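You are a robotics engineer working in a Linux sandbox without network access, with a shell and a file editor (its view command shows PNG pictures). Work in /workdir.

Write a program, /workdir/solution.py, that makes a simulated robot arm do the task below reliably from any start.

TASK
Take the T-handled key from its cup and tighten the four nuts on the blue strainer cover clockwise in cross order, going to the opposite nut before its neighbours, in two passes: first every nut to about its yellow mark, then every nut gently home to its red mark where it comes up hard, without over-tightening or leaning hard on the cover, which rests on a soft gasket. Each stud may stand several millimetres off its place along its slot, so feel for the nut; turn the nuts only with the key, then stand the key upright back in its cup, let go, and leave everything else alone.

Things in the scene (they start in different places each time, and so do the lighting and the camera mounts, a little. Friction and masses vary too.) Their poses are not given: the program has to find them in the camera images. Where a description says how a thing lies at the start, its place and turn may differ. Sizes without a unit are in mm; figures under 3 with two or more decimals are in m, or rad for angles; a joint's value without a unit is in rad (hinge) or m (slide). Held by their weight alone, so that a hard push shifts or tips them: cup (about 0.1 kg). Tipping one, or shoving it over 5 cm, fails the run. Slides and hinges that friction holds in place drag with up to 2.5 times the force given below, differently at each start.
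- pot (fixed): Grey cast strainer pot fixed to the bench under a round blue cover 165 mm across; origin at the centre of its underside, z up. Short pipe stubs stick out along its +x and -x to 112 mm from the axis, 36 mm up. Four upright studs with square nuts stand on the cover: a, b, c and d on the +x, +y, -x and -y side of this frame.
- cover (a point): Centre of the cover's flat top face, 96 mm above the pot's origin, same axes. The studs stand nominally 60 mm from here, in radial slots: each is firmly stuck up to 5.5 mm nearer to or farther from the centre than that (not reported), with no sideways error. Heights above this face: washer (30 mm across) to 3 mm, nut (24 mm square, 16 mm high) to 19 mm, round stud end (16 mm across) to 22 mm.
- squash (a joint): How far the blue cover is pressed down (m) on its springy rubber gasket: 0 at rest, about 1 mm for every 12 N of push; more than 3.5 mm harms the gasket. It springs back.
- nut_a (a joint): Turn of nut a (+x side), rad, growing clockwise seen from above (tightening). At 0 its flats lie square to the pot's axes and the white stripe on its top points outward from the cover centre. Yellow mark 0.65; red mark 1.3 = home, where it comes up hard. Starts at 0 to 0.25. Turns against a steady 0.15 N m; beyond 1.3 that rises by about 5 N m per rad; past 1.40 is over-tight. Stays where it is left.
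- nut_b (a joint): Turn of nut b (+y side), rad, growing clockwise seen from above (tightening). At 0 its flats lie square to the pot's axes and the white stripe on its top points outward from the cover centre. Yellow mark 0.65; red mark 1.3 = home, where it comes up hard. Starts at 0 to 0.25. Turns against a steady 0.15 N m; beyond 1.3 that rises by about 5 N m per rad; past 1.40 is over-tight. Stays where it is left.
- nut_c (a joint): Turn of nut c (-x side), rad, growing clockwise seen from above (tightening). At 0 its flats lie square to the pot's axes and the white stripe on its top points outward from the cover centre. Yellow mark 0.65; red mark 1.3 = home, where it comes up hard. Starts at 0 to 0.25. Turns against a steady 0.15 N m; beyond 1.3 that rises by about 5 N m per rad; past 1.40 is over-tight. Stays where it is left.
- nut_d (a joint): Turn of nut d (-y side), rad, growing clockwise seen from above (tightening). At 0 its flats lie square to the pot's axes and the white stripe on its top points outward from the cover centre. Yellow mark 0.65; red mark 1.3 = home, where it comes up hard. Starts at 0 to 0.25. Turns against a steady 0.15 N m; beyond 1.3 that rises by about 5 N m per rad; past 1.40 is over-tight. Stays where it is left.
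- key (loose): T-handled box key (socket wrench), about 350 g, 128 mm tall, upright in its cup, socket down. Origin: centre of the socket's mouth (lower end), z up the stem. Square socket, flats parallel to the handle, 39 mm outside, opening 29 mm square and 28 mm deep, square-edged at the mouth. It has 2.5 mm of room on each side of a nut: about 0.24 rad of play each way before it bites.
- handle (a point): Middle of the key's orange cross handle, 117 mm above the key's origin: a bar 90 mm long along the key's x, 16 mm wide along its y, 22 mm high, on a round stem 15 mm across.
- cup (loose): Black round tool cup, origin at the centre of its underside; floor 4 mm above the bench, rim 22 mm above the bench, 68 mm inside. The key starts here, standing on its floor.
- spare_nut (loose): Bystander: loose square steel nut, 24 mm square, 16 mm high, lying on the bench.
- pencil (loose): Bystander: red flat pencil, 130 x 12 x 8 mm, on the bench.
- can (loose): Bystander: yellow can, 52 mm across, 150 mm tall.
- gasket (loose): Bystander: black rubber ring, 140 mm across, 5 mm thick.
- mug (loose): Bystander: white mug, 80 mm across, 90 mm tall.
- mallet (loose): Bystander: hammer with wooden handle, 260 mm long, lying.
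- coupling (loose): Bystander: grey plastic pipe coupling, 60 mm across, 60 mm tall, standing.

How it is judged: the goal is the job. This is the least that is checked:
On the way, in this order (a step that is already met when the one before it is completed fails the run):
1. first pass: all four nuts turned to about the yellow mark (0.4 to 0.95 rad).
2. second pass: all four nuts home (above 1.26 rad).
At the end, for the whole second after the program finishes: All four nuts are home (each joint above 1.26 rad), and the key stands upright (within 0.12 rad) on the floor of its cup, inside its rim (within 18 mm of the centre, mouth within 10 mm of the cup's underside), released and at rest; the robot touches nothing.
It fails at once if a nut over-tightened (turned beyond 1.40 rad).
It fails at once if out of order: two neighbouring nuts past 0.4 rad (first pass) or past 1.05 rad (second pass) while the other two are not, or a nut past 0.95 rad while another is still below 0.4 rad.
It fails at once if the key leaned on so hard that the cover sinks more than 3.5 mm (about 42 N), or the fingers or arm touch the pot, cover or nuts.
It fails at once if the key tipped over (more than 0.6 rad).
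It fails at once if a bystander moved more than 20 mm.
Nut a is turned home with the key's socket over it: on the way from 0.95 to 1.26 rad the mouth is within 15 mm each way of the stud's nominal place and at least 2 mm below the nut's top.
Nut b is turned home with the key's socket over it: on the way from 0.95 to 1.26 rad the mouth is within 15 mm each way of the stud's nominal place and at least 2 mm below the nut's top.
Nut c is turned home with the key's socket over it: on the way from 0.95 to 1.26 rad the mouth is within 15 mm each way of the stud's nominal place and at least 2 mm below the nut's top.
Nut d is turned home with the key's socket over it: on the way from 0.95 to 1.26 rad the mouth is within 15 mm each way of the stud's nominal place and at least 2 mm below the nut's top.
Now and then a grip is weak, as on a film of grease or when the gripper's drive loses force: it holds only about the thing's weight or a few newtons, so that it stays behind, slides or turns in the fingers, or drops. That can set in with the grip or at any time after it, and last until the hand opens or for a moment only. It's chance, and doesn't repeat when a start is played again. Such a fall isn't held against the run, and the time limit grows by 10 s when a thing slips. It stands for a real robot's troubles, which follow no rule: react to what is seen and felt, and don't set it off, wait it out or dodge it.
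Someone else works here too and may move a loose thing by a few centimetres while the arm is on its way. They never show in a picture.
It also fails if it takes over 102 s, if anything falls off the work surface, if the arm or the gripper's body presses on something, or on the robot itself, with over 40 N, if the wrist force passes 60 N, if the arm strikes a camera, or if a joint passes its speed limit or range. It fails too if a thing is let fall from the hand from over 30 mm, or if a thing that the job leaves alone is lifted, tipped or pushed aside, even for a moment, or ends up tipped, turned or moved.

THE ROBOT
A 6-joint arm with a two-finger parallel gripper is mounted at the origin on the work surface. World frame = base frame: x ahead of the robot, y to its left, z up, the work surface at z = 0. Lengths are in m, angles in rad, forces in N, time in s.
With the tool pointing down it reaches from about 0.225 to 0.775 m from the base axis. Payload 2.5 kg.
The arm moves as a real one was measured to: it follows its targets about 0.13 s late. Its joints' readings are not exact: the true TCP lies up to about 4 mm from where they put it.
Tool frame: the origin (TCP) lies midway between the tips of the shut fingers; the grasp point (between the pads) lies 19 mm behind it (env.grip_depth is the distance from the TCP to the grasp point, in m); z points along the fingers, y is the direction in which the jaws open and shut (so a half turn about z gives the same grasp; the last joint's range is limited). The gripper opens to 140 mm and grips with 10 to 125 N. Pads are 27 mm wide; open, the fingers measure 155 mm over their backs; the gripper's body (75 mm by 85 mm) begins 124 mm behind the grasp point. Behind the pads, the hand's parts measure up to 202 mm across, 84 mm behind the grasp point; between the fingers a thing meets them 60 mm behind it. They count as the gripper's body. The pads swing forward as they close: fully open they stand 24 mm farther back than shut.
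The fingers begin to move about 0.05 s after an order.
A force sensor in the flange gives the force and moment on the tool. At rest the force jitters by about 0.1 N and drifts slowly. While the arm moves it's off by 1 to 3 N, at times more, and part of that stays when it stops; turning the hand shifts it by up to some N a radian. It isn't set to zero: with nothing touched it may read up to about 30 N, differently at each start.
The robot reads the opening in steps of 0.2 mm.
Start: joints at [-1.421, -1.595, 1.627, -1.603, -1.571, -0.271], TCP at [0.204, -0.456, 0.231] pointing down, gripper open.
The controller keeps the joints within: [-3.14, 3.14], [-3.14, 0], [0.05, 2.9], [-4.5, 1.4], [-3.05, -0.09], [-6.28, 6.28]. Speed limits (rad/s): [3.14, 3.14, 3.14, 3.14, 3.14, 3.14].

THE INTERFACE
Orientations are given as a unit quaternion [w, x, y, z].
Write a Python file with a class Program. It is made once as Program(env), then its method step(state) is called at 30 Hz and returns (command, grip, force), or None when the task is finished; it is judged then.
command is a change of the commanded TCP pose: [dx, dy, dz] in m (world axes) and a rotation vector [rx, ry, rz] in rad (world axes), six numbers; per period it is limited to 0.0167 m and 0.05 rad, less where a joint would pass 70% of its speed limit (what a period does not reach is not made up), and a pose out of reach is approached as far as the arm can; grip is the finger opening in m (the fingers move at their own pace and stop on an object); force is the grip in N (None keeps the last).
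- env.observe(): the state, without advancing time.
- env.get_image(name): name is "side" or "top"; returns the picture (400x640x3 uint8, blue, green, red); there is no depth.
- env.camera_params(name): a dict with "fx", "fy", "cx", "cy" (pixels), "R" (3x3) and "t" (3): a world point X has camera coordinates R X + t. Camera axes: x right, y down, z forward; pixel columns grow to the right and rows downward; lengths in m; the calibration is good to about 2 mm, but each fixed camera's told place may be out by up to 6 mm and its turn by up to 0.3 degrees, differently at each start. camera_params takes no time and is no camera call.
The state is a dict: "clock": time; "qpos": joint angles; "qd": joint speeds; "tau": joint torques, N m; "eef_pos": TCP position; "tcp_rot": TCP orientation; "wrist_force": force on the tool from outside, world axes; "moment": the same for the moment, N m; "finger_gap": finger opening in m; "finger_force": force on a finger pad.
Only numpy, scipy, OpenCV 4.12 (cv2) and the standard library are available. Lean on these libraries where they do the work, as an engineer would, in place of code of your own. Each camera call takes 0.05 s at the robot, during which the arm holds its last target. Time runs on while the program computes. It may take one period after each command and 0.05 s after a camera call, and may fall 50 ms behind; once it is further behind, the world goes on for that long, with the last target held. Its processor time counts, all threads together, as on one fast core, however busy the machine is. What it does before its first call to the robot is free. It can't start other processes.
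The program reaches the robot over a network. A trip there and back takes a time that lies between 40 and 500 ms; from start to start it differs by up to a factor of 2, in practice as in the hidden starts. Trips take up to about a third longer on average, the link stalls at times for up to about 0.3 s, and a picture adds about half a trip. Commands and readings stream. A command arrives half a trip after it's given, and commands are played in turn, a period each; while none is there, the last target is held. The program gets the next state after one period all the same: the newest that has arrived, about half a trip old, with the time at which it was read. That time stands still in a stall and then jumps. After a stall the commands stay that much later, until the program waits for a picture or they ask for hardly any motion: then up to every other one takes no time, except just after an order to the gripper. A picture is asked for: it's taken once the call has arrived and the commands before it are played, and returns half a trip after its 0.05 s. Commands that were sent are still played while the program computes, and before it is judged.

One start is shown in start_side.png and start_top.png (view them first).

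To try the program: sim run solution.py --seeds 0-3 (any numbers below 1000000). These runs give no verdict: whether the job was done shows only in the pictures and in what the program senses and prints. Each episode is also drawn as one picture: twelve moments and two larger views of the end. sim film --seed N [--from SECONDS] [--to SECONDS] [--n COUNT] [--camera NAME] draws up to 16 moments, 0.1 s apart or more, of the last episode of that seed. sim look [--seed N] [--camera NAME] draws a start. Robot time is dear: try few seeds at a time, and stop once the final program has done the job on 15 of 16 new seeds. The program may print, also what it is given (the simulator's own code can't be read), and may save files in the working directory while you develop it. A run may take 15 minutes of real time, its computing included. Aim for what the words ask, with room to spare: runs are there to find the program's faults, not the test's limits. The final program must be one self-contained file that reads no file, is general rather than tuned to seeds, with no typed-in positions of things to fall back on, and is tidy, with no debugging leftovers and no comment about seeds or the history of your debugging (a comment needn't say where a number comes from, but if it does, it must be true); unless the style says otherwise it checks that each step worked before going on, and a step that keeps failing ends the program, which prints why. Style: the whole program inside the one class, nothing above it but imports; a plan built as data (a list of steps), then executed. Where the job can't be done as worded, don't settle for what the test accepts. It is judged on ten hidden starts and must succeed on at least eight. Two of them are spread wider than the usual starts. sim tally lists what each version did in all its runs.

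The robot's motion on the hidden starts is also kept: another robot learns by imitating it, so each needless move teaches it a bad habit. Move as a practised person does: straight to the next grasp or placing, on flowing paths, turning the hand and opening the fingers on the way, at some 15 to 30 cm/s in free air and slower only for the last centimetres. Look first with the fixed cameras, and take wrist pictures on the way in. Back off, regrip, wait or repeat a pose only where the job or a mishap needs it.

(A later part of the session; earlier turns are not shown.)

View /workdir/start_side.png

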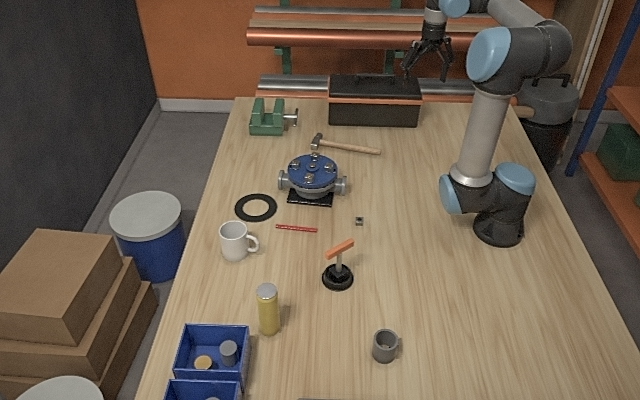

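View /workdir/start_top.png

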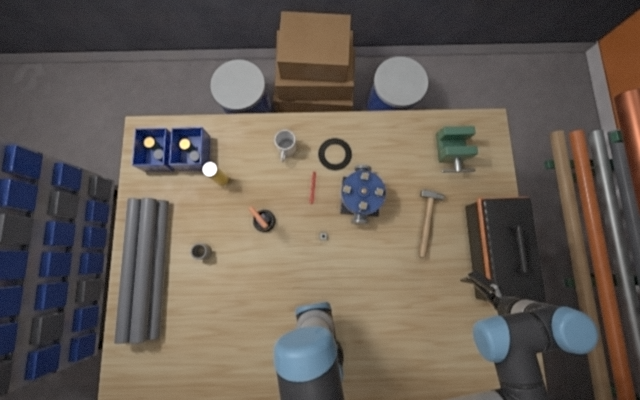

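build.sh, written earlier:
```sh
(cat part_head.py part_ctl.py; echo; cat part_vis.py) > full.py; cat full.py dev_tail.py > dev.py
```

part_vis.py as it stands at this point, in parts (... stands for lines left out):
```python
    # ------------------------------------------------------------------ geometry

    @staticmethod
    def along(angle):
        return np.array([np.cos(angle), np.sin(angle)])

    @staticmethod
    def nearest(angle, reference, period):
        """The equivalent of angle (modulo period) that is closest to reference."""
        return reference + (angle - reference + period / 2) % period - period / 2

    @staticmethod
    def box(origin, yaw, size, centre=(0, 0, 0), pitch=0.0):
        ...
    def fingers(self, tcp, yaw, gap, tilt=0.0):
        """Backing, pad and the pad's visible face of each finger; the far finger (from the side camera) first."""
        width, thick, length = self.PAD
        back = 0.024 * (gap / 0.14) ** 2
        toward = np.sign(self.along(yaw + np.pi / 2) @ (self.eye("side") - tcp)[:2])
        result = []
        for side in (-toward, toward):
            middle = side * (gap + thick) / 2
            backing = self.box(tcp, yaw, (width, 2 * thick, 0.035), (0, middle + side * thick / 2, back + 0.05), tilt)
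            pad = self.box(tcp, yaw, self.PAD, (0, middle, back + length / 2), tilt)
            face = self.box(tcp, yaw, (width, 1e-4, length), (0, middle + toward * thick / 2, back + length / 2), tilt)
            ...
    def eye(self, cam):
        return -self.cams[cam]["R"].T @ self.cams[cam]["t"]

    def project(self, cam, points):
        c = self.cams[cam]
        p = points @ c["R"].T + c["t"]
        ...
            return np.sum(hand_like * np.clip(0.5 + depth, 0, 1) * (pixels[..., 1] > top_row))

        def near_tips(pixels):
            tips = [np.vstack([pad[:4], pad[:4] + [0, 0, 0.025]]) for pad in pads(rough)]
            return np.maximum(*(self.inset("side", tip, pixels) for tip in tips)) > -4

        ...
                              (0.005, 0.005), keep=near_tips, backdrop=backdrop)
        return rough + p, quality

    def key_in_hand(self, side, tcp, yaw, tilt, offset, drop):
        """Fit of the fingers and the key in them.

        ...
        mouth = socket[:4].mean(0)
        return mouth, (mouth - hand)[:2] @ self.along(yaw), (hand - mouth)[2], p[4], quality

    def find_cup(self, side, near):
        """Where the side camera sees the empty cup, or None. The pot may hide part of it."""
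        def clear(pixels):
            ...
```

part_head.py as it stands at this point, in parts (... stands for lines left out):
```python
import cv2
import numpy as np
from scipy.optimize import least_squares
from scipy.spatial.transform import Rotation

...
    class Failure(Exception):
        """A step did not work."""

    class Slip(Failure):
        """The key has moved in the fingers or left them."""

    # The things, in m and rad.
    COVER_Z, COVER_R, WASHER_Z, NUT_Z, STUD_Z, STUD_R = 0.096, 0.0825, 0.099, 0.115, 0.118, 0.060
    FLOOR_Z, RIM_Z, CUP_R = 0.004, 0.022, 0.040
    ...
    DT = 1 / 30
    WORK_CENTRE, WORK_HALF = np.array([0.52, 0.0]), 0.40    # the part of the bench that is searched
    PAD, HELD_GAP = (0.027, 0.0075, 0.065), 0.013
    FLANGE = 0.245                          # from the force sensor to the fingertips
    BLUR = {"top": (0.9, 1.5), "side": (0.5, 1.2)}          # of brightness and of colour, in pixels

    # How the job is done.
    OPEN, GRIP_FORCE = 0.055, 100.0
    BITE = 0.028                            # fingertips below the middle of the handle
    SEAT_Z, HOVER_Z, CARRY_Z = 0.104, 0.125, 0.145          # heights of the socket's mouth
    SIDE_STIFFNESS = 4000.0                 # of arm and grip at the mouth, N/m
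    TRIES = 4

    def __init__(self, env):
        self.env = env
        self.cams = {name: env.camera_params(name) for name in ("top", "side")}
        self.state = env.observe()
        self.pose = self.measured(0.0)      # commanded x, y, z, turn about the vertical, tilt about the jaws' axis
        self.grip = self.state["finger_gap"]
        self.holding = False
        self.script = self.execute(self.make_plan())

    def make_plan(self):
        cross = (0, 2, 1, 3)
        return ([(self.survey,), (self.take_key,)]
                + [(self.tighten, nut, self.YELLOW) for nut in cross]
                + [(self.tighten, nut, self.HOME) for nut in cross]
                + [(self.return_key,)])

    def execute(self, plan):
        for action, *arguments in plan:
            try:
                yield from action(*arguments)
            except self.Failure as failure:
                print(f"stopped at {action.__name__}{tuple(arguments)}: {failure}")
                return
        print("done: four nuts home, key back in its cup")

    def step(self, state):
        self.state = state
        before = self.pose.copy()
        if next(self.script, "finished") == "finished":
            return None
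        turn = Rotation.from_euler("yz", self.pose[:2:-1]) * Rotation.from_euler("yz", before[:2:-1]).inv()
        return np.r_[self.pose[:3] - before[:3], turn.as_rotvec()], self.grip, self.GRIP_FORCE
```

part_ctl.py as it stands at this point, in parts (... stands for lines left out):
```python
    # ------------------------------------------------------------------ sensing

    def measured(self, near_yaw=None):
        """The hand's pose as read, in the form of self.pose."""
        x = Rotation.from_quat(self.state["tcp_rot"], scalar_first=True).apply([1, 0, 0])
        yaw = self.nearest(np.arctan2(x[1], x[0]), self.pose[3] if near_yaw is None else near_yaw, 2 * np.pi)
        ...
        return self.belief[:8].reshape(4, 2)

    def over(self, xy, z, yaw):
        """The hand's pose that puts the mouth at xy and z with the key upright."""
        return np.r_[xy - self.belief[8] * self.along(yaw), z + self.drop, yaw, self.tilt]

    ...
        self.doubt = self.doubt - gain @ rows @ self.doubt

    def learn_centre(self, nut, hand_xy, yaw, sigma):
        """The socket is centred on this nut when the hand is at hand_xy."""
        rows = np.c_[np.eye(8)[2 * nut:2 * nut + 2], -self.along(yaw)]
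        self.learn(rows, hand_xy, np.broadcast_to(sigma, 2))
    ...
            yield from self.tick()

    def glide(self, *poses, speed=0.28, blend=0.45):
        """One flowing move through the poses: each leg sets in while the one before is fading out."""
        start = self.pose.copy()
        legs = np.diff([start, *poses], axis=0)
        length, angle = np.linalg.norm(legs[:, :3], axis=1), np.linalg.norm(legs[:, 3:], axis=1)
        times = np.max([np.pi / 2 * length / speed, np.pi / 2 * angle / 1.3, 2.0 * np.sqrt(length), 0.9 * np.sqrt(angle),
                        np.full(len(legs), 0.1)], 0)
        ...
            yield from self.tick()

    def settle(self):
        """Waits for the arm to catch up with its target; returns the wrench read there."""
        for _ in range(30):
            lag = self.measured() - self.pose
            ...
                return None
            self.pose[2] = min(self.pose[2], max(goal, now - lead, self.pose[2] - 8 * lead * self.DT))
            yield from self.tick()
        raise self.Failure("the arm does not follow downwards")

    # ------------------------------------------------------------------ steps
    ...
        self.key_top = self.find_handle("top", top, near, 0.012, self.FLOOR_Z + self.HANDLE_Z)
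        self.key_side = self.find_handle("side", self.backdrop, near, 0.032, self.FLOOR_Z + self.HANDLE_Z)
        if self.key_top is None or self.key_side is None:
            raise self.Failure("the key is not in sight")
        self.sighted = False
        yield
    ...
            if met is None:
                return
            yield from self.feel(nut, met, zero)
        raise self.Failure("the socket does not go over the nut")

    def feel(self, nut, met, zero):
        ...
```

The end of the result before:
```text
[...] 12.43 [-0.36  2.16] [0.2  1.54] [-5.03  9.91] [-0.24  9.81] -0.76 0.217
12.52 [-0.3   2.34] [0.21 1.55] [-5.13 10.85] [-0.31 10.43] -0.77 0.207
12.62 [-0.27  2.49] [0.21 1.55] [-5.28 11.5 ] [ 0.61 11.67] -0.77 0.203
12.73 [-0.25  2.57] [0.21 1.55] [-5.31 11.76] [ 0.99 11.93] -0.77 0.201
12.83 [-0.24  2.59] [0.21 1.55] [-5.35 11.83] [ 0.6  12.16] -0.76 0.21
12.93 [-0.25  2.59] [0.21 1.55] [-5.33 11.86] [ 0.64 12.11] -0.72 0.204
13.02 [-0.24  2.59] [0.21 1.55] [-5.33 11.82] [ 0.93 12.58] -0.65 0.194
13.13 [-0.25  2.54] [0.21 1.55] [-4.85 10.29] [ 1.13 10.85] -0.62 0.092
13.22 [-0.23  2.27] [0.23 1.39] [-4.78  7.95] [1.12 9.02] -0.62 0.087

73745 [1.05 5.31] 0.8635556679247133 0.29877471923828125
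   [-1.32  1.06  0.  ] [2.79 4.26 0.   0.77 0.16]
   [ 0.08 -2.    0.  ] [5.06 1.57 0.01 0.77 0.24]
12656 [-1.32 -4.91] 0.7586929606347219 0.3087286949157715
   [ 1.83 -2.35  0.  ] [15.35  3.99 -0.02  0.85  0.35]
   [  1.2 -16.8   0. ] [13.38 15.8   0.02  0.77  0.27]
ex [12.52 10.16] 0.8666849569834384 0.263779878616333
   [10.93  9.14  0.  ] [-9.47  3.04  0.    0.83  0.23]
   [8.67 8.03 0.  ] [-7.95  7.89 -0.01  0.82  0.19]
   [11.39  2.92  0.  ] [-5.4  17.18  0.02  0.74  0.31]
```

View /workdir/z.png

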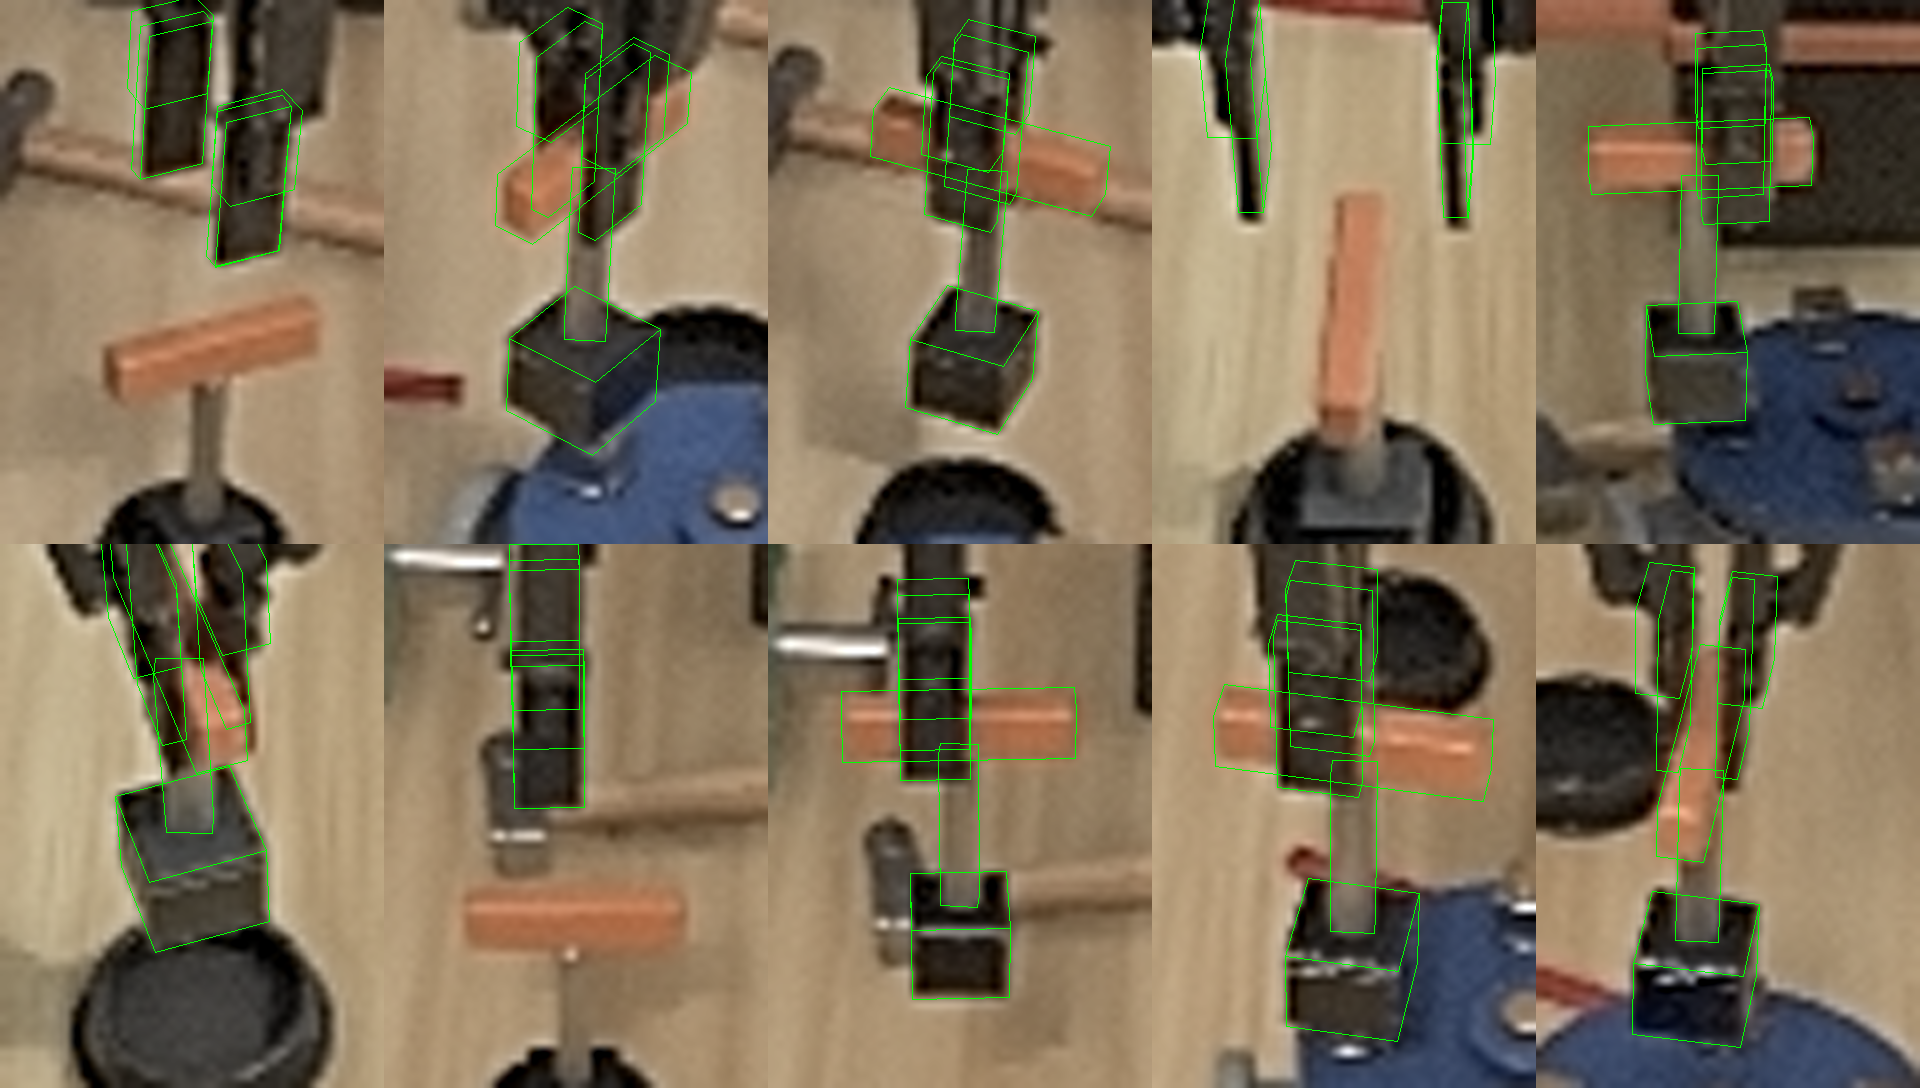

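```bash
cd /workdir; python3 - <<'E'
s=open('part_vis.py').read()
s=s.replace("back = 0.024 * (gap / 0.14) ** 2","back = 0.003 + 0.024 * (gap / 0.14) ** 2").replace("(width, 2 * thick, 0.035), (0, middle + side * thick / 2, back + 0.05)","(width, 2 * thick, 0.026), (0, middle + side * thick / 2, back + 0.052)")
s=s.replace("pad[:4] + [0, 0, 0.025]","pad[:4] + [0, 0, 0.015]")
a=s.index("    def key_in_hand");b=s.index("    def find_cup")
s=s[:a]+'''    def key_in_hand(self, side, slides):
        """Fit of the fingers and the key in them, started from the best of the given slides down the pads.

        Returns the mouth's place as the side camera sees it, its offset along the handle, the key's
        lean in the plane of its handle, and the share of the picture explained.
        """
        tcp, yaw, tilt = self.pose[:3], self.pose[3], self.pose[4]

        def frames(p, slide):
            hand = tcp + [*(self.shift + p[:2]), 0]
            handle = hand + [*(self.offset()[0] + p[2]) * self.along(yaw), self.HANDLE_Z - self.drop - slide - p[3]]
            return hand, handle, self.box(handle, yaw, self.SOCKET, (0, 0, self.SOCKET[2] / 2 - self.HANDLE_Z), p[4])

        def solids(p, slide):
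            hand, handle, socket = frames(p, slide)
            neck = self.box(handle, 0.0, (0.015, 0.008, 0.001), (0, 0, -0.011))[:4]
            stem = np.vstack([neck, neck - neck.mean(0) + socket[4:].mean(0)])
            far, near = self.fingers(hand, yaw, self.HELD_GAP, tilt)
            return [socket, socket[4:], stem, *far[:2], self.box(handle, yaw, self.HANDLE, pitch=p[4]), *near[:2]]

        channels, backdrop = self.colours("side", side), self.colours("side", self.backdrop)
        top_row = self.project("side", tcp + [*self.shift, 0.055])[1]
        (p, quality), slide = max(
            ((self.fit("side", channels, lambda p: solids(p, slide), (0.004, 0.004, 0.005, 0.008, 0.08), 6,
                       lambda pixels: pixels[..., 1] > top_row, backdrop), slide) for slide in slides),
            key=lambda result: result[0][1])
        hand, _, socket = frames(p, slide)
        mouth = socket[:4].mean(0)
        return mouth, (mouth - hand)[:2] @ self.along(yaw), p[4], quality

'''+s[b:]
open('part_vis.py','w').write(s)
s=open('part_head.py').read()
a=s.index("    # How the job is done.");b=s.index("    def make_plan")
s=s[:a]+'''    # How the job is done.
    OPEN, GRIP_FORCE = 0.055, 100.0
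    BITE = 0.028                            # fingertips below the middle of the handle
    SEAT_Z, HOVER_Z, CARRY_Z = 0.104, 0.124, 0.150          # heights of the socket's mouth
    SIDE_STIFFNESS, GASKET_STIFFNESS = 3900.0, 12000.0      # N/m
    TRIES = 5

    def __init__(self, env):
        self.env = env
        self.cams = {name: env.camera_params(name) for name in ("top", "side")}
        self.state = env.observe()
        self.pose = np.zeros(5)             # commanded x, y, z, turn about the vertical, tilt about the jaws' axis
        self.pose = self.measured()
        self.grip = self.state["finger_gap"]
        self.drop = self.HANDLE_Z - self.BITE               # of the mouth below the fingertips
        self.tilt = 0.0                     # of the hand, for the key to hang upright
        self.hold = None                    # finger gap and force of the present grip
        self.slipped = False                # the grip has changed and the key has not been looked at since
        self.shifted = False                # the key has slid since it was last gripped
        self.sighted = False                # the key has been seen over a nut since it was last gripped
        self.rest = None                    # where the key last stood: place, height of the mouth, turn
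        self.script = self.execute(self.make_plan())

'''+s[b:]
a=s.index("    def execute");b=s.index("    def step")
s=s[:a]+'''    def execute(self, plan):
        """Runs the steps in turn. A step that fails is tried again, after seeing to the key if it slipped."""
        for action, *arguments in plan:
            for _ in range(self.TRIES):
                try:
                    if self.slipped:
                        yield from self.recover()
                    yield from action(*arguments)
                    break
                except self.Failure as failure:
                    print(f"{action.__name__}{arguments or ''}: {failure}")
            else:
                print("stopped: this step keeps failing")
                return
        print("done: four nuts home, key back in its cup")

'''+s[b:]
s=s.replace('''    class Slip(Failure):
        """The key has moved in the fingers or left them."""

''','')
open('part_head.py','w').write(s)
E
cat > part_ctl.py <<'E'
    # ------------------------------------------------------------------ the plan's steps

    def survey(self):
        """Finds the nuts and the key with both cameras."""
        top, self.backdrop = self.look("top"), self.look("side")
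        places, flats, pot_yaw = self.find_nuts(top)
        self.side_places = places + self.side_shift(self.backdrop, places, flats)
        self.turns = np.clip((pot_yaw - flats + self.START_TURN) / 2 - 0.015, 0.08, 0.17)
        self.note('flats', pot_yaw - flats)
        self.top_places = places
        self.belief = np.r_[places.ravel(), 0, 0]
        self.doubt = block_diag(0.0008 ** 2 * np.eye(8) + 0.007 ** 2 * np.tile(np.eye(2), (4, 4)), np.eye(2))
        near, handle_z = self.find_key(top, self.backdrop), self.FLOOR_Z + self.HANDLE_Z
        above = self.find_handle("top", top, near, 0.012, handle_z)
        aside = self.find_handle("side", self.backdrop, near, 0.032, handle_z)
        if above is None or aside is None:
            raise self.Failure("the key is not in sight")
        yaw = self.nearest(above[1], self.pose[3] + 0.3, np.pi)
        self.rest, self.first_seen = (above[0], self.FLOOR_Z, yaw), aside[0]
        # The hand's turn for a nut at zero; it shows the side camera the handle from its long side.
        self.zero_yaw = self.nearest(self.nearest(pot_yaw, 0.4, np.pi / 2), yaw + 0.6, np.pi)
        yield

    def take_key(self):
        yield from self.pick_up()
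        self.cup, self.cup_seen = self.rest[0], self.rest[0] + self.shift

    def tighten(self, nut, mark):
        """Carries the key to a nut, puts the socket over it and turns it to the mark."""
        self.note('tighten', nut, mark, self.turns[nut])
        if not self.seated_on(nut):
            yield from self.carry(lambda z: self.over_nut(nut, z, self.turns[nut]), self.HOVER_Z)
            if not self.sighted:
                yield from self.aim(nut)
            self.zero = yield from self.settle()
            yield from self.seat(nut, 0.0035 if mark == self.YELLOW else 0.0045)
            if self.shifted:
                yield from self.regrip()
        yield from self.wind(nut, mark)

    def return_key(self):
        """Stands the key on the floor of its cup, wherever that is now, and lets go."""
        self.note('return')
        yaw = self.pose[3] + 0.15
        yield from self.carry(lambda z: self.over(self.cup, z, yaw), 0.085)
        yield from self.pause(0.1)
        side = self.look("side")
        seen = self.find_cup(side, self.cup_seen)
        if seen is None:
            raise self.Failure("the cup is not in sight")
        mouth = self.at_height(self.key_in_hand(side, [0.0])[0], self.pose[2] - self.drop)
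        self.note('cup', (seen - mouth) * 1000, (seen - self.cup_seen) * 1000)
        self.cup, self.cup_seen = self.cup + seen - mouth, seen
        yield from self.glide(self.over(self.cup, 0.05, yaw), self.over(self.cup, self.RIM_Z + 0.005, yaw), blend=0.9)
        self.zero = yield from self.settle()
        met = yield from self.lower(self.FLOOR_Z - 0.004, 0.005)
        self.note('floor', met)
        if met is not None and met > (self.FLOOR_Z + self.RIM_Z) / 2:
            raise self.Failure("the key met the cup's rim")
        yield from self.release(self.OPEN)
        yield from self.glide(self.pose + [0, 0, 0.08, 0, 0])
        yield from self.settle()

    # ------------------------------------------------------------------ gripping the key

    def pick_up(self):
        """Goes over the standing key, looks at it and at the fingers together, and grips its handle."""
        xy, z, yaw = self.rest
        handle_z = z + self.HANDLE_Z
        self.hold, self.grip = None, self.OPEN
        height = max(self.pose[2], handle_z + 0.06)
        yield from self.glide(np.r_[self.pose[:2], height, self.pose[3:]], np.r_[xy, height, yaw, 0],
                              np.r_[xy, handle_z + 0.06, yaw, 0], blend=0.8)
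        yield from self.pause(0.1)
        side = self.look("side")
        self.shift, quality = self.hand_shift(side, self.pose[:3], yaw, self.OPEN)
        seen = self.find_handle("side", side, xy + self.shift, 0.072, handle_z)
        self.note('hand', self.shift * 1000, quality, 'top', xy, yaw, 'side', self.first_seen, seen)
        if seen is None:
            raise self.Failure("the key is not standing where it was")
        if np.linalg.norm(seen[0] - self.first_seen) > 0.004:
            yaw = self.nearest(seen[1], yaw, np.pi)
            xy = seen[0] - self.shift
        else:
            xy = xy + (seen[0] - self.shift - xy) * (0.95, 0.8)
        self.rest = (xy, z, yaw)
        yield from self.glide(np.r_[xy, handle_z + 0.035, yaw, 0], np.r_[xy, handle_z - self.BITE, yaw, 0],
                              speed=0.2, blend=0.7)
        yield from self.close()

    def close(self):
        """Shuts the fingers on the handle of the standing key and checks the grip."""
        yield from self.pause(0.1)
        self.grip, self.slipped = 0.0, True
        for _ in range(36):
            yield from self.tick()
            if self.state["finger_force"] > 0.8 * self.GRIP_FORCE:
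                break
        yield from self.pause(0.1)
        gap, force = self.state["finger_gap"], self.state["finger_force"]
        self.note('closed', gap * 1000, force)
        if not 0.009 < gap < 0.019 or force < 0.6 * self.GRIP_FORCE:
            raise self.Failure(f"no firm grip on the handle ({1000 * gap:.0f} mm, {force:.0f} N)")
        self.hold, self.slipped, self.shifted, self.sighted = (gap, force), False, False, False
        self.drop, self.tilt = self.pose[2] - self.rest[1], 0.0
        self.forget_offset(np.zeros(2))

    def release(self, opening):
        self.hold, self.grip = None, opening
        for _ in range(45):
            yield from self.tick()
            if self.state["finger_gap"] > 0.028:
                return
        raise self.Failure("the fingers do not open")

    def regrip(self):
        """Takes a fresh grip on the key where it stands."""
        self.note('regrip')
        xy, z, yaw = self.rest
        if self.hold and not self.slipped and self.pose[2] - self.drop > z + 0.001:
            yield from self.lower(z - 0.002, 0.003)
        yield from self.release(0.04)
        yield from self.glide(np.r_[xy, z + self.HANDLE_Z - self.BITE, yaw, 0])
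        yield from self.close()
        self.zero = yield from self.settle()

    def recover(self):
        """Finds out what became of the key after a slip, and takes it again or allows for how it now hangs."""
        self.hold = None
        yield from self.settle()
        xy, z, _ = self.rest
        gap, force = self.state["finger_gap"], self.state["finger_force"]
        self.note('recover', gap * 1000, force)
        at_rest = np.linalg.norm(self.mouth() - xy) < 0.008
        if gap < 0.007 or self.grip > 0:
            return (yield from self.pick_up())
        if at_rest and self.pose[2] - self.drop < z + 0.012:
            return (yield from self.regrip())
        seen, offset, lean, quality = self.key_in_hand(self.look("side"), (0.0, 0.012, 0.024))
        sideways = (offset - self.offset()[0]) * self.along(self.pose[3])
        slide = self.pose[2] - self.drop - self.height_at(seen, self.mouth() + self.shift + sideways)
        self.note('slid', slide * 1000, offset * 1000, lean, quality)
        if at_rest and self.pose[2] - self.drop - slide < z + 0.012:
            return (yield from self.regrip())
        self.drop += slide
        if abs(lean) > 0.04:
            self.tilt -= lean
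            offset += lean * self.drop
        self.forget_offset([offset, self.offset()[1]])
        self.hold, self.slipped, self.shifted = (gap, force), False, True

    # ------------------------------------------------------------------ working on a nut

    def seated_on(self, nut):
        return self.pose[2] - self.drop < self.NUT_Z - 0.005 and np.linalg.norm(self.mouth() - self.nut_places()[nut]) < 0.01

    def carry(self, over, z):
        """Eases the socket off whatever it is on, lifts the key clear and takes it to over(z)."""
        if np.linalg.norm(over(z)[:2] - self.pose[:2]) < 0.01:
            return (yield from self.glide(over(z + 0.01 * self.shifted)))
        eased = self.pose.copy()
        if self.wound:
            eased, self.wound = self.over(self.rest[0], self.SEAT_Z, self.rest[2]), False
        raised = np.r_[eased[:2], max(eased[2], self.CARRY_Z + self.drop), eased[3:]]
        yield from self.glide(eased, raised, over(self.CARRY_Z), over(z + 0.01 * self.shifted))

    def aim(self, nut):
        """Lines the socket up with the nut as the side camera sees the two."""
        yield from self.pause(0.1)
        seen, offset, lean, quality = self.key_in_hand(self.look("side"), [0.0])
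        mouth = self.at_height(seen, self.pose[2] - self.drop)
        self.note('sight', offset * 1000, (self.pose[2] - self.drop - seen[2]) * 1000, lean, quality, (self.side_places[nut] - mouth) * 1000)
        if quality > 0.5:
            self.learn(np.eye(10)[8:9], [offset], [0.002])
            self.learn_centre(nut, self.pose[:2] + self.side_places[nut] - mouth, self.pose[3], (0.0012, 0.002))
            self.shift = mouth - self.mouth()
        self.sighted = True
        yield from self.glide(self.over_nut(nut, self.pose[2] - self.drop, self.turns[nut]))

    def seat(self, nut, lead):
        """Lowers the socket over the nut, feeling for it if the rim lands on the nut or on the stud."""
        stud_z = np.inf if self.shifted else self.STUD_Z
        detours = [(0, 1), (0, -1), (1, 0), (-1, 0), (1, 1), (-1, -1), (1, -1), (-1, 1)]
        twists = [0.0, 0.1, -0.1, -0.25]
        while True:
            self.note('lower', self.pose[:2] * 1000)
            met = yield from self.lower(self.SEAT_Z, lead)
            if met is None or met < self.NUT_Z - 0.007:
                self.rest = (self.nut_places()[nut].copy(), self.WASHER_Z, self.pose[3])
                return
            self.note('met', met)
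            if met < stud_z - 0.0012 and twists and (yield from self.feel(nut, met)):
                yield from self.glide(self.over_nut(nut, met + 0.0018, self.turns[nut] + twists.pop(0)))
            elif detours and twists:
                stud_z = min(stud_z, met)
                place = self.nut_places()[nut] + 0.008 * np.array(detours.pop(0))
                yield from self.glide(np.r_[self.pose[:2], met + 0.003 + self.drop, self.pose[3:]],
                                      self.over(place, met + 0.003, self.pose[3]))
            else:
                raise self.Failure("the socket does not go over the nut")
            self.zero = yield from self.settle()

    def feel(self, nut, met):
        """Just above the nut, touches the stud's end with two walls of the socket. False if it is not inside."""
        self.note('feel')
        centre = np.r_[self.pose[:2], met + self.drop + 0.0018, self.pose[3:]]
        for axis in (0, 1):
            yield from self.glide(centre)
            self.zero = yield from self.settle()
            way = self.along(centre[3] + axis * np.pi / 2)
            while self.load()[axis] > -1.0:
                if (self.measured() - centre)[:2] @ way > 2.2 * self.STUD_ROOM:
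                    return False
                if (self.pose - self.measured())[:2] @ way < 0.0035:
                    self.pose[:2] += way * 0.014 * self.DT
                yield from self.tick()
            wall = (self.measured() - centre)[:2] @ way + self.load()[axis] / self.SIDE_STIFFNESS
            self.note('wall', way, (wall - self.STUD_ROOM) * 1000)
            centre[:2] += way * (wall - self.STUD_ROOM)
        self.learn_centre(nut, centre[:2], centre[3], 0.0004)
        return True

    def wind(self, nut, mark):
        """Turns the nut to the yellow mark by angle, or home by the rise in torque."""
        self.note('wind')
        start, z = self.zero_yaw - self.pose[3], self.pose[2] - self.drop
        turn = mark + self.PLAY - (0.07 if mark == self.HOME else 0.0)
        count = max(round(abs(turn - start) * np.pi / 2 / 1.1 / self.DT), 6)
        torques = []
        self.wound = True
        for share in (1 - np.cos(np.linspace(0, np.pi, count + 1)[1:])) / 2:
            torques.append((yield from self.drive(nut, z, start + share * (turn - start))))
        for _ in range(30):
            if self.measured()[3] - self.pose[3] < 0.03:
                break
            torques.append((yield from self.drive(nut, z, turn)))
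        running = np.median(torques[-5:])
        self.note('load', self.load(), running, 'err', (self.nut_places() - self.top_places).ravel() * 1000, self.offset() * 1000)
        if mark == self.HOME:
            yield from self.snug(nut, z, turn, running)
        elif running < 0.07:
            self.wound = False
            yield from self.glide(self.over_nut(nut, self.HOVER_Z, turn - self.PLAY))
            raise self.Failure("the key turns without the nut's drag")
        self.turns[nut] = mark
        self.rest = (self.nut_places()[nut].copy(), self.WASHER_Z, self.pose[3] + 0.17)

    def snug(self, nut, z, turn, running):
        """Creeps on until the nut comes up hard, and makes sure that the rise in torque stays."""
        limit, firm = self.HOME + self.PLAY + 0.09, 0
        for _ in range(150):
            rise = (yield from self.drive(nut, z, turn)) - running
            firm = firm + 1 if rise > 0.07 else 0
            if firm >= 6:
                self.note('home', turn, running, rise, self.load())
                return
            if not firm and self.measured()[3] - self.pose[3] < 0.03:
                turn = min(turn + 0.085 * self.DT, limit)
        raise self.Failure("the nut does not come up hard")

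    def drive(self, nut, z, turn):
        """One period of turning. While the socket bites, its sideways load shows where the nut's axis is."""
        self.pose = self.over_nut(nut, z, turn)
        read_at = self.state["clock"]
        yield from self.tick()
        load, hand = self.load(), self.measured()
        if load[3] > 0.09 and self.state["clock"] > read_at:
            self.learn_centre(nut, hand[:2] + self.turned(hand[3]) @ load[:2] / self.SIDE_STIFFNESS, hand[3], 0.001)
            self.turns[nut] = max(self.turns[nut], self.zero_yaw - hand[3] - self.PLAY)
        self.rest = (self.nut_places()[nut].copy(), self.WASHER_Z, hand[3] + 0.1)
        return load[3]

    # ------------------------------------------------------------------ motion

    def tick(self, stop=True):
        """Lets one period pass and watches the grip."""
        yield
        if self.hold:
            gap, force = self.hold
            if abs(self.state["finger_gap"] - gap) > 0.0005 or self.state["finger_force"] < 0.7 * force:
                self.slipped = True
            if self.slipped and stop:
                raise self.Failure("the key slipped in the fingers")

    def pause(self, seconds):
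        for _ in range(round(seconds / self.DT)):
            yield from self.tick()

    def glide(self, *poses, speed=0.3, blend=0.45):
        """One flowing move through the poses: each leg sets in while the one before is fading out.

        If the key slips, the legs under way are finished, but the hand goes no lower.
        """
        start = self.pose.copy()
        legs = np.diff([start, *poses], axis=0)
        legs = legs[np.abs(legs).max(1) > 1e-5]
        if not len(legs):
            return
        length, angle = np.linalg.norm(legs[:, :3], axis=1), np.linalg.norm(legs[:, 3:], axis=1)
        times = np.max([np.pi / 2 * length / speed, np.pi / 2 * angle / 1.35, 2.0 * np.sqrt(length),
                        0.8 * np.sqrt(angle), np.full(len(legs), 0.1)], 0)
        begins = np.r_[0, np.cumsum(times[:-1] - blend * np.minimum(times[:-1], times[1:]))]
        t = 0.0
        while t < np.max(begins + times):
            t += self.DT
            pose = start + (1 - np.cos(np.pi * np.clip((t - begins) / times, 0, 1))) / 2 @ legs
            if self.hold and self.slipped:
                pose[2] = max(pose[2], self.pose[2])
                begun = begins < t
                legs, times, begins = legs[begun], times[begun], begins[begun]
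            self.pose = pose
            yield from self.tick(stop=t >= np.max(begins + times))

    def settle(self):
        """Waits for the arm to catch up with its target; returns the wrench read there."""
        for _ in range(24):
            lag = self.measured() - self.pose
            if np.linalg.norm(lag[:3]) < 0.0015 and abs(lag[3]) < 0.015:
                break
            yield from self.tick()
        readings = []
        for _ in range(3):
            yield from self.tick()
            readings.append(self.wrench())
        return np.mean(readings, 0)

    def lower(self, z, lead):
        """Lowers the mouth to z, never more than lead ahead of the arm. Returns the height of a contact, or None."""
        goal = z + self.drop
        for _ in range(240):
            now, push = self.measured()[2], self.load()[2]
            if push > 4:
                self.pose[2] = now
                return now + push / self.GASKET_STIFFNESS - self.drop
            if now < goal + 0.002:
                return None
            self.pose[2] = min(self.pose[2], max(goal, now - lead, self.pose[2] - 8 * lead * self.DT))
            yield from self.tick()
        raise self.Failure("the arm does not follow downwards")

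    # ------------------------------------------------------------------ sensing and estimates

    def measured(self):
        """The hand's pose as read, in the form of self.pose."""
        x = Rotation.from_quat(self.state["tcp_rot"], scalar_first=True).apply([1, 0, 0])
        yaw = self.nearest(np.arctan2(x[1], x[0]), self.pose[3], 2 * np.pi)
        return np.r_[self.state["eef_pos"], yaw, -np.arcsin(x[2])]

    def wrench(self):
        """Force at the mouth along and across the handle (from the steadier moment), upward force, and torque."""
        mx, my, mz = self.state["moment"]
        sideways = np.array([-my, mx]) @ self.turned(self.measured()[3]) / self.LEVER
        return np.r_[sideways, self.state["wrist_force"][2], mz]

    def load(self):
        return self.wrench() - self.zero

    def look(self, cam):
        picture = self.env.get_image(cam)
        self.state = self.env.observe()
        return picture

    def nut_places(self):
        return self.belief[:8].reshape(4, 2)

    def offset(self):
        """Of the mouth from the hand's axis, along and across the handle."""
        return self.belief[8:]

    def mouth(self):
        return self.pose[:2] + self.turned(self.pose[3]) @ self.offset()

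    def over(self, xy, z, yaw):
        """The hand's pose that puts the mouth at xy and z with the key upright."""
        return np.r_[xy - self.turned(yaw) @ self.offset(), z + self.drop, yaw, self.tilt]

    def over_nut(self, nut, z, turn):
        return self.over(self.nut_places()[nut], z, self.zero_yaw - turn)

    def learn(self, rows, values, sigma):
        """Kalman update of the belief, which holds the four nuts' places and the mouth's offset."""
        gain = self.doubt @ rows.T @ np.linalg.inv(rows @ self.doubt @ rows.T + np.diag(np.square(sigma)))
        self.belief = self.belief + gain @ (values - rows @ self.belief)
        self.doubt = self.doubt - gain @ rows @ self.doubt

    def learn_centre(self, nut, hand_xy, yaw, sigma):
        """The socket is centred on this nut when the hand is at hand_xy."""
        self.learn(np.c_[np.eye(8)[2 * nut:2 * nut + 2], -self.turned(yaw)], hand_xy, np.broadcast_to(sigma, 2))

    def forget_offset(self, guess):
        self.belief[8:] = guess
        self.doubt = block_diag(self.doubt[:8, :8], np.diag([0.003, 0.0025]) ** 2)
E
python3 - <<'E'
s=open('part_vis.py').read()
s=s.replace('''    @staticmethod
    def nearest(''','''    @staticmethod
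    def turned(angle):
        return np.array([[np.cos(angle), -np.sin(angle)], [np.sin(angle), np.cos(angle)]])

    @staticmethod
    def nearest(''')
s=s.replace('''    def project(self''','''    def at_height(self, point, z):
        """Place at height z on the side camera's ray through the point."""
        ray = point - self.eye("side")
        return (point + ray * (z - point[2]) / ray[2])[:2]

    def height_at(self, point, xy):
        """Height of the side camera's ray through the point, where it passes closest over xy."""
        ray = point - self.eye("side")
        return point[2] + ray[2] * ((xy - point[:2]) @ ray[:2]) / (ray[:2] @ ray[:2])

    def project(self''')
open('part_vis.py','w').write(s)
s=open('part_head.py').read()
s=s.replace("from scipy.optimize","from scipy.linalg import block_diag\nfrom scipy.optimize").replace("FLANGE = 0.245                          # from the force sensor to the fingertips","LEVER = 0.334                           # from the force sensor to the mouth of the held key")
s=s.replace("        self.rest = None ","        self.wound = False                  # the socket still bears on the nut it has turned\n        self.rest = None ")
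open('part_head.py','w').write(s)
E
sh build.sh; sim run dev.py --seeds 0-3
```

```text
seed 0: ran (58.48 s, 0.6 s of it while the program computed)
  peaks (forces smoothed over 0.04 s; joint_speed as a share of its limit): {'wrist_N': 50.96, 'joint_speed': 0.56}
  printed:
    0.4 flats [0.15  0.297 0.035 0.008]
    3.2 hand [1.097 6.542] 0.872 top [ 0.48  -0.139] 0.4801 side [ 0.473 -0.131] (array([ 0.473, -0.13 ]), np.float64(0.4960837296296956))
    4.5 closed 13.032 97.7626
    4.5 tighten 0 0.65 0.1223
    6.2 sight -0.7442 3.4551 0.0099 0.7612 [-4.105 -2.909]
    6.8 lower [525.706  12.934]
    7.5 met 0.115
    7.5 feel
    8.6 wall [0.582 0.813] -1.6189
    10.0 wall [-0.813  0.582] 2.3779
    10.5 lower [523.125  12.998]
    11.4 wind
    12.7 load [ 1.239 -0.486  0.197  0.136] 0.1386 err [-5.96  -3.613 -5.883 -3.567 -5.883 -3.567 -5.883 -3.567] [-0.422 -1.154]
    12.7 tighten 2 0.65 0.08
    14.3 lower [416.19   70.401]
    15.7 wind
    17.1 load [ 0.801 -0.322  2.196  0.175] 0.1745 err [-5.92  -3.683 -5.243 -4.433 -4.635 -5.241 -5.243 -4.433] [-0.431 -1.181]
    17.1 tighten 1 0.65 0.17
    18.6 lower [497.368  92.819]
    20.1 wind
    21.2 load [ 0.988 -0.287  0.552  0.166] 0.1663 err [-5.93  -3.719 -5.495 -5.082 -4.65  -5.279 -5.335 -4.673] [-0.45  -1.199]
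    21.2 tighten 3 0.65 0.08
    23.1 lower [441.936  -7.429]
    24.8 wind
    26.2 load [ 1.276 -0.395  0.532  0.209] 0.2048 err [-5.908 -3.769 -5.468 -5.129 -4.628 -5.329 -3.79  -4.374] [-0.48  -1.247]
    26.2 tighten 0 1.3 0.65
    27.8 lower [523.715  13.168]
    29.3 wind
    30.7 load [ 1.064 -0.187 -0.083  0.141] 0.1429 err [-5.991 -3.818 -5.552 -5.157 -4.71  -5.36  -3.874 -4.399] [-0.568 -1.241]
    32.3 home 1.5748 0.1429 0.1511 [ 0.956  0.122 -0.119  0.294]
    32.3 tighten 2 1.3 0.65
    34.1 lower [418.111  68.988]
    35.5 wind
    36.8 load [ 1.039  0.189 -0.227  0.175] 0.176 err [-6.001 -3.891 -5.565 -5.237 -4.697 -5.464 -3.89  -4.478] [-0.612 -1.309]
    38.3 home 1.5805 0.176 0.1908 [ 1.046  0.217 -0.164  0.367]
    38.3 tighten 1 1.3 0.65
    40.1 lower [497.727  92.391]
    41.2 wind
    42.5 load [0.766 0.253 0.855 0.167] 0.171 err [-6.017 -3.92  -5.594 -5.294 -4.668 -5.509 -3.893 -4.515] [-0.628 -1.343]
    44.0 home 1.5805 0.171 0.1863 [1.008 0.208 0.669 0.357]
    44.0 tighten 3 1.3 0.65
    45.9 lower [444.158  -6.821]
    47.0 wind
    48.3 load [ 1.118  0.041 -0.058  0.206] 0.2111 err [-6.027 -3.94  -5.591 -5.313 -4.681 -5.528 -3.816 -4.592] [-0.638 -1.365]
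    49.8 home 1.5833 0.2111 0.1875 [1.047 0.083 0.382 0.399]
    49.8 return
    51.6 cup [2.826 2.155] [1.937 1.889]
    52.9 floor 0.0217
    return_key: the key met the cup's rim
    52.9 return
    53.7 cup [-2.106 -5.216] [-0.534  1.302]
    55.9 floor 0.0057
    done: four nuts home, key back in its cup
    logs/73745.pkl
seed 1: ran (63.5 s, 0.59 s of it while the program computed)
  peaks (forces smoothed over 0.04 s; joint_speed as a share of its limit): {'wrist_N': 30.56, 'joint_speed': 0.53}
  printed:
    0.3 flats [0.184 0.184 0.186 0.154]
    5.5 hand [-2.124  0.582] 0.8255 top [0.612 0.298] -1.6021 side [0.614 0.291] (array([0.614, 0.291]), np.float64(1.5367312241469984))
    6.9 closed 13.032 98.3092
    6.9 tighten 0 0.65 0.1395
    10.8 sight 5.2501 0.8994 -0.0145 0.8344 [ -2.718 -12.939]
    11.4 lower [ 506.985 -282.954]
    12.8 wind
    14.0 load [ 2.45   2.401 -0.862  0.268] 0.276 err [  0.651 -12.258   0.642 -12.1     0.642 -12.1     0.642 -12.1  ] [4.802 1.003]
    14.0 tighten 2 0.65 0.1405
    15.6 lower [ 392.055 -311.574]
    17.0 wind
    18.3 load [1.186 1.086 0.181 0.342] 0.3512 err [  1.141 -12.993   1.134 -12.597   1.143 -12.366   1.134 -12.597] [5.57  0.518]
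    18.3 tighten 1 0.65 0.1394
    19.9 lower [ 434.024 -241.562]
    20.6 met 0.1154
    20.6 feel
    21.9 wall [0.996 0.093] 0.1913
    23.0 wall [-0.093  0.996] -2.3639
    23.5 lower [ 434.388 -243.624]
    24.4 wind
    25.6 load [1.302 0.373 0.023 0.315] 0.3209 err [  1.807 -13.481   2.367 -14.757   1.812 -12.831   1.987 -13.63 ] [6.349 0.4  ]
    25.6 tighten 3 0.65 0.1247
    27.4 lower [ 461.505 -359.764]
    28.7 wind
    29.9 load [0.962 0.086 0.22  0.264] 0.2705 err [  1.851 -13.55    2.415 -14.819   1.855 -12.899   2.566 -13.665] [6.406 0.35 ]
    29.9 tighten 0 1.3 0.65
    31.4 lower [ 505.579 -282.128]
    32.6 wind
    33.9 load [ 0.851  0.607 -0.614  0.283] 0.285 err [  1.86  -13.609   2.439 -14.867   1.873 -12.95    2.586 -13.716] [6.444 0.31 ]
    35.7 home 1.606 0.285 0.2072 [ 0.742  0.258 -0.445  0.492]
    35.7 tighten 2 1.3 0.65
    37.5 lower [ 391.961 -308.654]
    38.6 wind
    40.1 load [ 0.746  0.43  -0.363  0.348] 0.3496 err [  1.872 -13.703   2.468 -14.942   1.887 -13.017   2.61  -13.794] [6.495 0.244]
    42.1 home 1.6173 0.3496 0.207 [0.781 0.15  0.37  0.557]
    42.1 tighten 1 1.3 0.65
    43.9 lower [ 434.825 -240.458]
    45.1 wind
    46.4 load [ 0.922  0.413 -0.998  0.343] 0.3433 err [  1.839 -13.747   2.491 -15.037   1.9   -13.064   2.612 -13.852] [6.519 0.19 ]
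    48.2 home 1.6088 0.3433 0.1948 [ 0.778  0.25  -0.33   0.538]
    48.2 tighten 3 1.3 0.65
    50.0 lower [ 462.365 -356.434]
    51.2 wind
    52.5 load [0.762 0.434 0.047 0.275] 0.2769 err [  1.806 -13.779   2.5   -15.101   1.867 -13.096   2.64  -13.91 ] [6.531 0.142]
    54.2 home 1.6032 0.2769 0.1911 [0.743 0.182 0.128 0.468]
    54.2 return
    58.8 cup [ 3.691 -5.609] [ 3.009 -1.355]
    60.9 floor 0.0052
    done: four nuts home, key back in its cup
    logs/12656.pkl
seed 2: ran (67.03 s, 0.49 s of it while the program computed)
  peaks (forces smoothed over 0.04 s; joint_speed as a share of its limit): {'wrist_N': 34.6, 'joint_speed': 0.55}
  printed:
    0.5 flats [0.122 0.137 0.1   0.189]
    3.7 hand [11.35  13.964] 0.8147 top [ 0.61  -0.171] 0.0758 side [ 0.614 -0.161] (array([ 0.614, -0.161]), np.float64(0.025588674766140605))
    5.1 closed 13.032 98.4171
    5.1 tighten 0 0.65 0.1087
    7.8 sight -2.5167 1.7698 -0.0044 0.7989 [-2.948 -3.683]
    8.4 lower [601.889 143.994]
    9.3 met 0.1154
    9.3 feel
    10.5 wall [ 0.996 -0.092] -2.6854
    11.6 wall [0.092 0.996] -3.2077
    12.2 lower [599.224 141.168]
    13.2 wind
    14.5 load [ 1.199  0.881 -0.829  0.335] 0.342 err [-7.692 -5.081 -7.593 -5.015 -7.593 -5.015 -7.593 -5.015] [-2.198  1.102]
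    14.5 tighten 2 0.65 0.0977
    16.2 lower [476.338 138.626]
    17.3 met 0.1152
    17.3 feel
    18.9 wall [ 0.997 -0.081] 3.7793
    20.6 wall [0.081 0.997] 1.5034
    21.1 lower [479.826 139.695]
    22.2 wind
    23.6 load [1.046 1.055 0.12  0.343] 0.3448 err [-7.594 -5.237 -5.61  -4.6   -3.699 -4.022 -5.61  -4.6  ] [-2.131  0.907]
    23.6 tighten 1 0.65 0.1161
    25.3 lower [537.63  200.564]
    27.0 wind
    28.3 load [ 0.762  0.753 -0.399  0.29 ] 0.2931 err [-7.601 -5.313 -6.517 -6.012 -3.705 -4.098 -5.915 -5.119] [-2.096  0.872]
    28.3 tighten 3 0.65 0.1421
    30.0 lower [538.72  81.85]
    32.1 wind
    33.4 load [-0.254 -0.002 -1.346  0.335] 0.3466 err [-7.603 -5.281 -6.52  -5.983 -3.707 -4.066 -7.467 -4.972] [-2.089  0.912]
    33.4 tighten 0 1.3 0.65
    35.0 lower [598.253 140.191]
    36.3 wind
    37.8 load [0.479 0.682 0.234 0.348] 0.36 err [-7.777 -5.389 -6.688 -6.018 -3.865 -4.121 -7.637 -4.998] [-2.205  0.783]
    39.7 home 1.6145 0.36 0.1906 [ 0.08   0.524 -0.041  0.551]
    39.7 tighten 2 1.3 0.65
    41.6 lower [479.29  138.856]
    43.0 wind
    44.4 load [0.123 1.264 0.143 0.351] 0.3515 err [-7.858 -5.564 -6.725 -6.183 -3.771 -4.269 -7.684 -5.162] [-2.137  0.625]
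    46.4 home 1.6173 0.3515 0.1901 [0.037 0.591 0.367 0.542]
    46.4 tighten 1 1.3 0.65
    48.3 lower [535.836 198.327]
    49.7 wind
    51.0 load [0.16  0.654 0.074 0.298] 0.2982 err [-7.855 -5.591 -6.706 -6.254 -3.734 -4.272 -7.666 -5.187] [-2.108  0.618]
    52.9 home 1.6117 0.2982 0.2101 [-0.004  0.515  0.129  0.508]
    52.9 tighten 3 1.3 0.65
    54.7 lower [536.332  81.164]
    56.1 wind
    57.5 load [0.118 0.617 0.169 0.336] 0.3485 err [-7.852 -5.596 -6.691 -6.264 -3.731 -4.276 -7.695 -5.158] [-2.101  0.619]
    59.4 home 1.6202 0.3485 0.2089 [-0.02   0.506 -0.15   0.557]
    59.4 return
    61.9 cup [-1.075  5.365] [-0.834  5.876]
    64.3 floor 0.0049
    done: four nuts home, key back in its cup
    logs/28830.pkl
seed 3: ran (65.21 s, 0.28 s of it while the program computed)
  peaks (forces smoothed over 0.04 s; joint_speed as a share of its limit): {'wrist_N': 57.32, 'joint_speed': 0.51}
  printed:
    0.3 flats [-0.     0.097  0.187 -0.022]
    3.9 hand [ 1.834 -2.008] 0.916 top [0.416 0.06 ] 0.6801 side [0.416 0.059] (array([0.416, 0.059]), np.float64(0.6818622477368184))
    5.2 closed 13.032 97.8435
    5.2 tighten 0 0.65 0.08
    7.6 sight -0.4355 0.9437 0.0235 0.8231 [-1.084  1.153]
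    7.8 lower [ 606.159 -134.759]
    8.6 met 0.1151
    8.6 feel
    9.4 wall [0.928 0.373] -3.5537
    10.7 wall [-0.373  0.928] -0.0412
    11.3 lower [ 603.214 -136.067]
    12.2 wind
    13.5 load [ 1.3    0.501 -0.513  0.352] 0.3522 err [-4.054  0.185 -4.002  0.183 -4.002  0.183 -4.002  0.183] [0.182 0.39 ]
    13.5 tighten 2 0.65 0.1412
    15.3 lower [ 494.564 -190.325]
    16.7 wind
    17.9 load [ 0.99   0.245 -0.149  0.353] 0.3547 err [-3.98   0.123 -3.378  0.685 -2.821  1.255 -3.378  0.685] [0.226 0.289]
    17.9 tighten 1 0.65 0.0961
    19.6 lower [ 519.141 -106.004]
    20.4 met 0.1148
    20.4 feel
    21.6 wall [0.934 0.358] -0.074
    22.7 wall [-0.358  0.934] -2.2731
    23.2 lower [ 519.791 -107.877]
    24.1 wind
    25.4 load [ 1.292 -0.08   0.115  0.363] 0.3636 err [-3.825 -0.022 -2.448 -1.367 -2.673  1.058 -2.969 -0.11 ] [0.373 0.189]
    25.4 tighten 3 0.65 0.08
    27.1 lower [ 573.968 -216.496]
    27.9 met 0.1152
    27.9 feel
    29.0 wall [0.928 0.373] -0.4474
    30.6 wall [-0.373  0.928] 4.7722
    31.1 lower [ 572.096 -212.863]
    32.1 wind
    33.3 load [0.246 0.58  0.278 0.252] 0.2458 err [-3.921 -0.054 -2.548 -1.395 -2.809  1.077 -5.072  3.858] [0.313 0.083]
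    33.3 tighten 0 1.3 0.65
    34.9 lower [ 602.964 -135.921]
    36.0 wind
    37.4 load [0.824 0.557 0.217 0.346] 0.3498 err [-3.944 -0.104 -2.565 -1.427 -2.832  1.048 -5.089  3.827] [0.296 0.049]
    39.2 home 1.606 0.3498 0.1718 [0.715 0.355 0.697 0.522]
    39.2 tighten 2 1.3 0.65
    41.0 lower [ 495.48  -189.024]
    42.2 wind
    43.5 load [ 0.791  0.597 -0.259  0.35 ] 0.3598 err [-3.947 -0.202 -2.546 -1.513 -2.72   0.977 -5.068  3.741] [ 0.321 -0.039]
    45.4 home 1.6088 0.3598 0.1935 [ 0.72   0.295 -0.094  0.553]
    45.4 tighten 1 1.3 0.65
    47.2 lower [ 519.776 -107.75 ]
    48.4 wind
    49.7 load [0.908 0.37  0.189 0.356] 0.3624 err [-3.984 -0.236 -2.527 -1.64  -2.704  0.938 -5.073  3.687] [ 0.318 -0.095]
    51.5 home 1.6088 0.3624 0.2026 [0.712 0.294 0.087 0.565]
    51.5 tighten 3 1.3 0.65
    53.4 lower [ 571.85  -212.231]
    54.5 wind
    55.8 load [ 0.163  0.338 -0.364  0.242] 0.2464 err [-3.978 -0.256 -2.481 -1.703 -2.7    0.916 -5.085  3.765] [ 0.338 -0.107]
    57.5 home 1.5947 0.2464 0.1745 [ 0.509  0.335 -0.015  0.421]
    57.5 return
    60.2 cup [0.097 4.901] [-1.967  3.354]
    62.5 floor 0.0062
    done: four nuts home, key back in its cup
    logs/69004.pkl
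seed 0 drawn, picture: /workdir/pics/film_19_0.png
seed 1 drawn, picture: /workdir/pics/film_19_1.png
seed 2 drawn, picture: /workdir/pics/film_19_2.png
seed 3 drawn, picture: /workdir/pics/film_19_3.png
4 run
```

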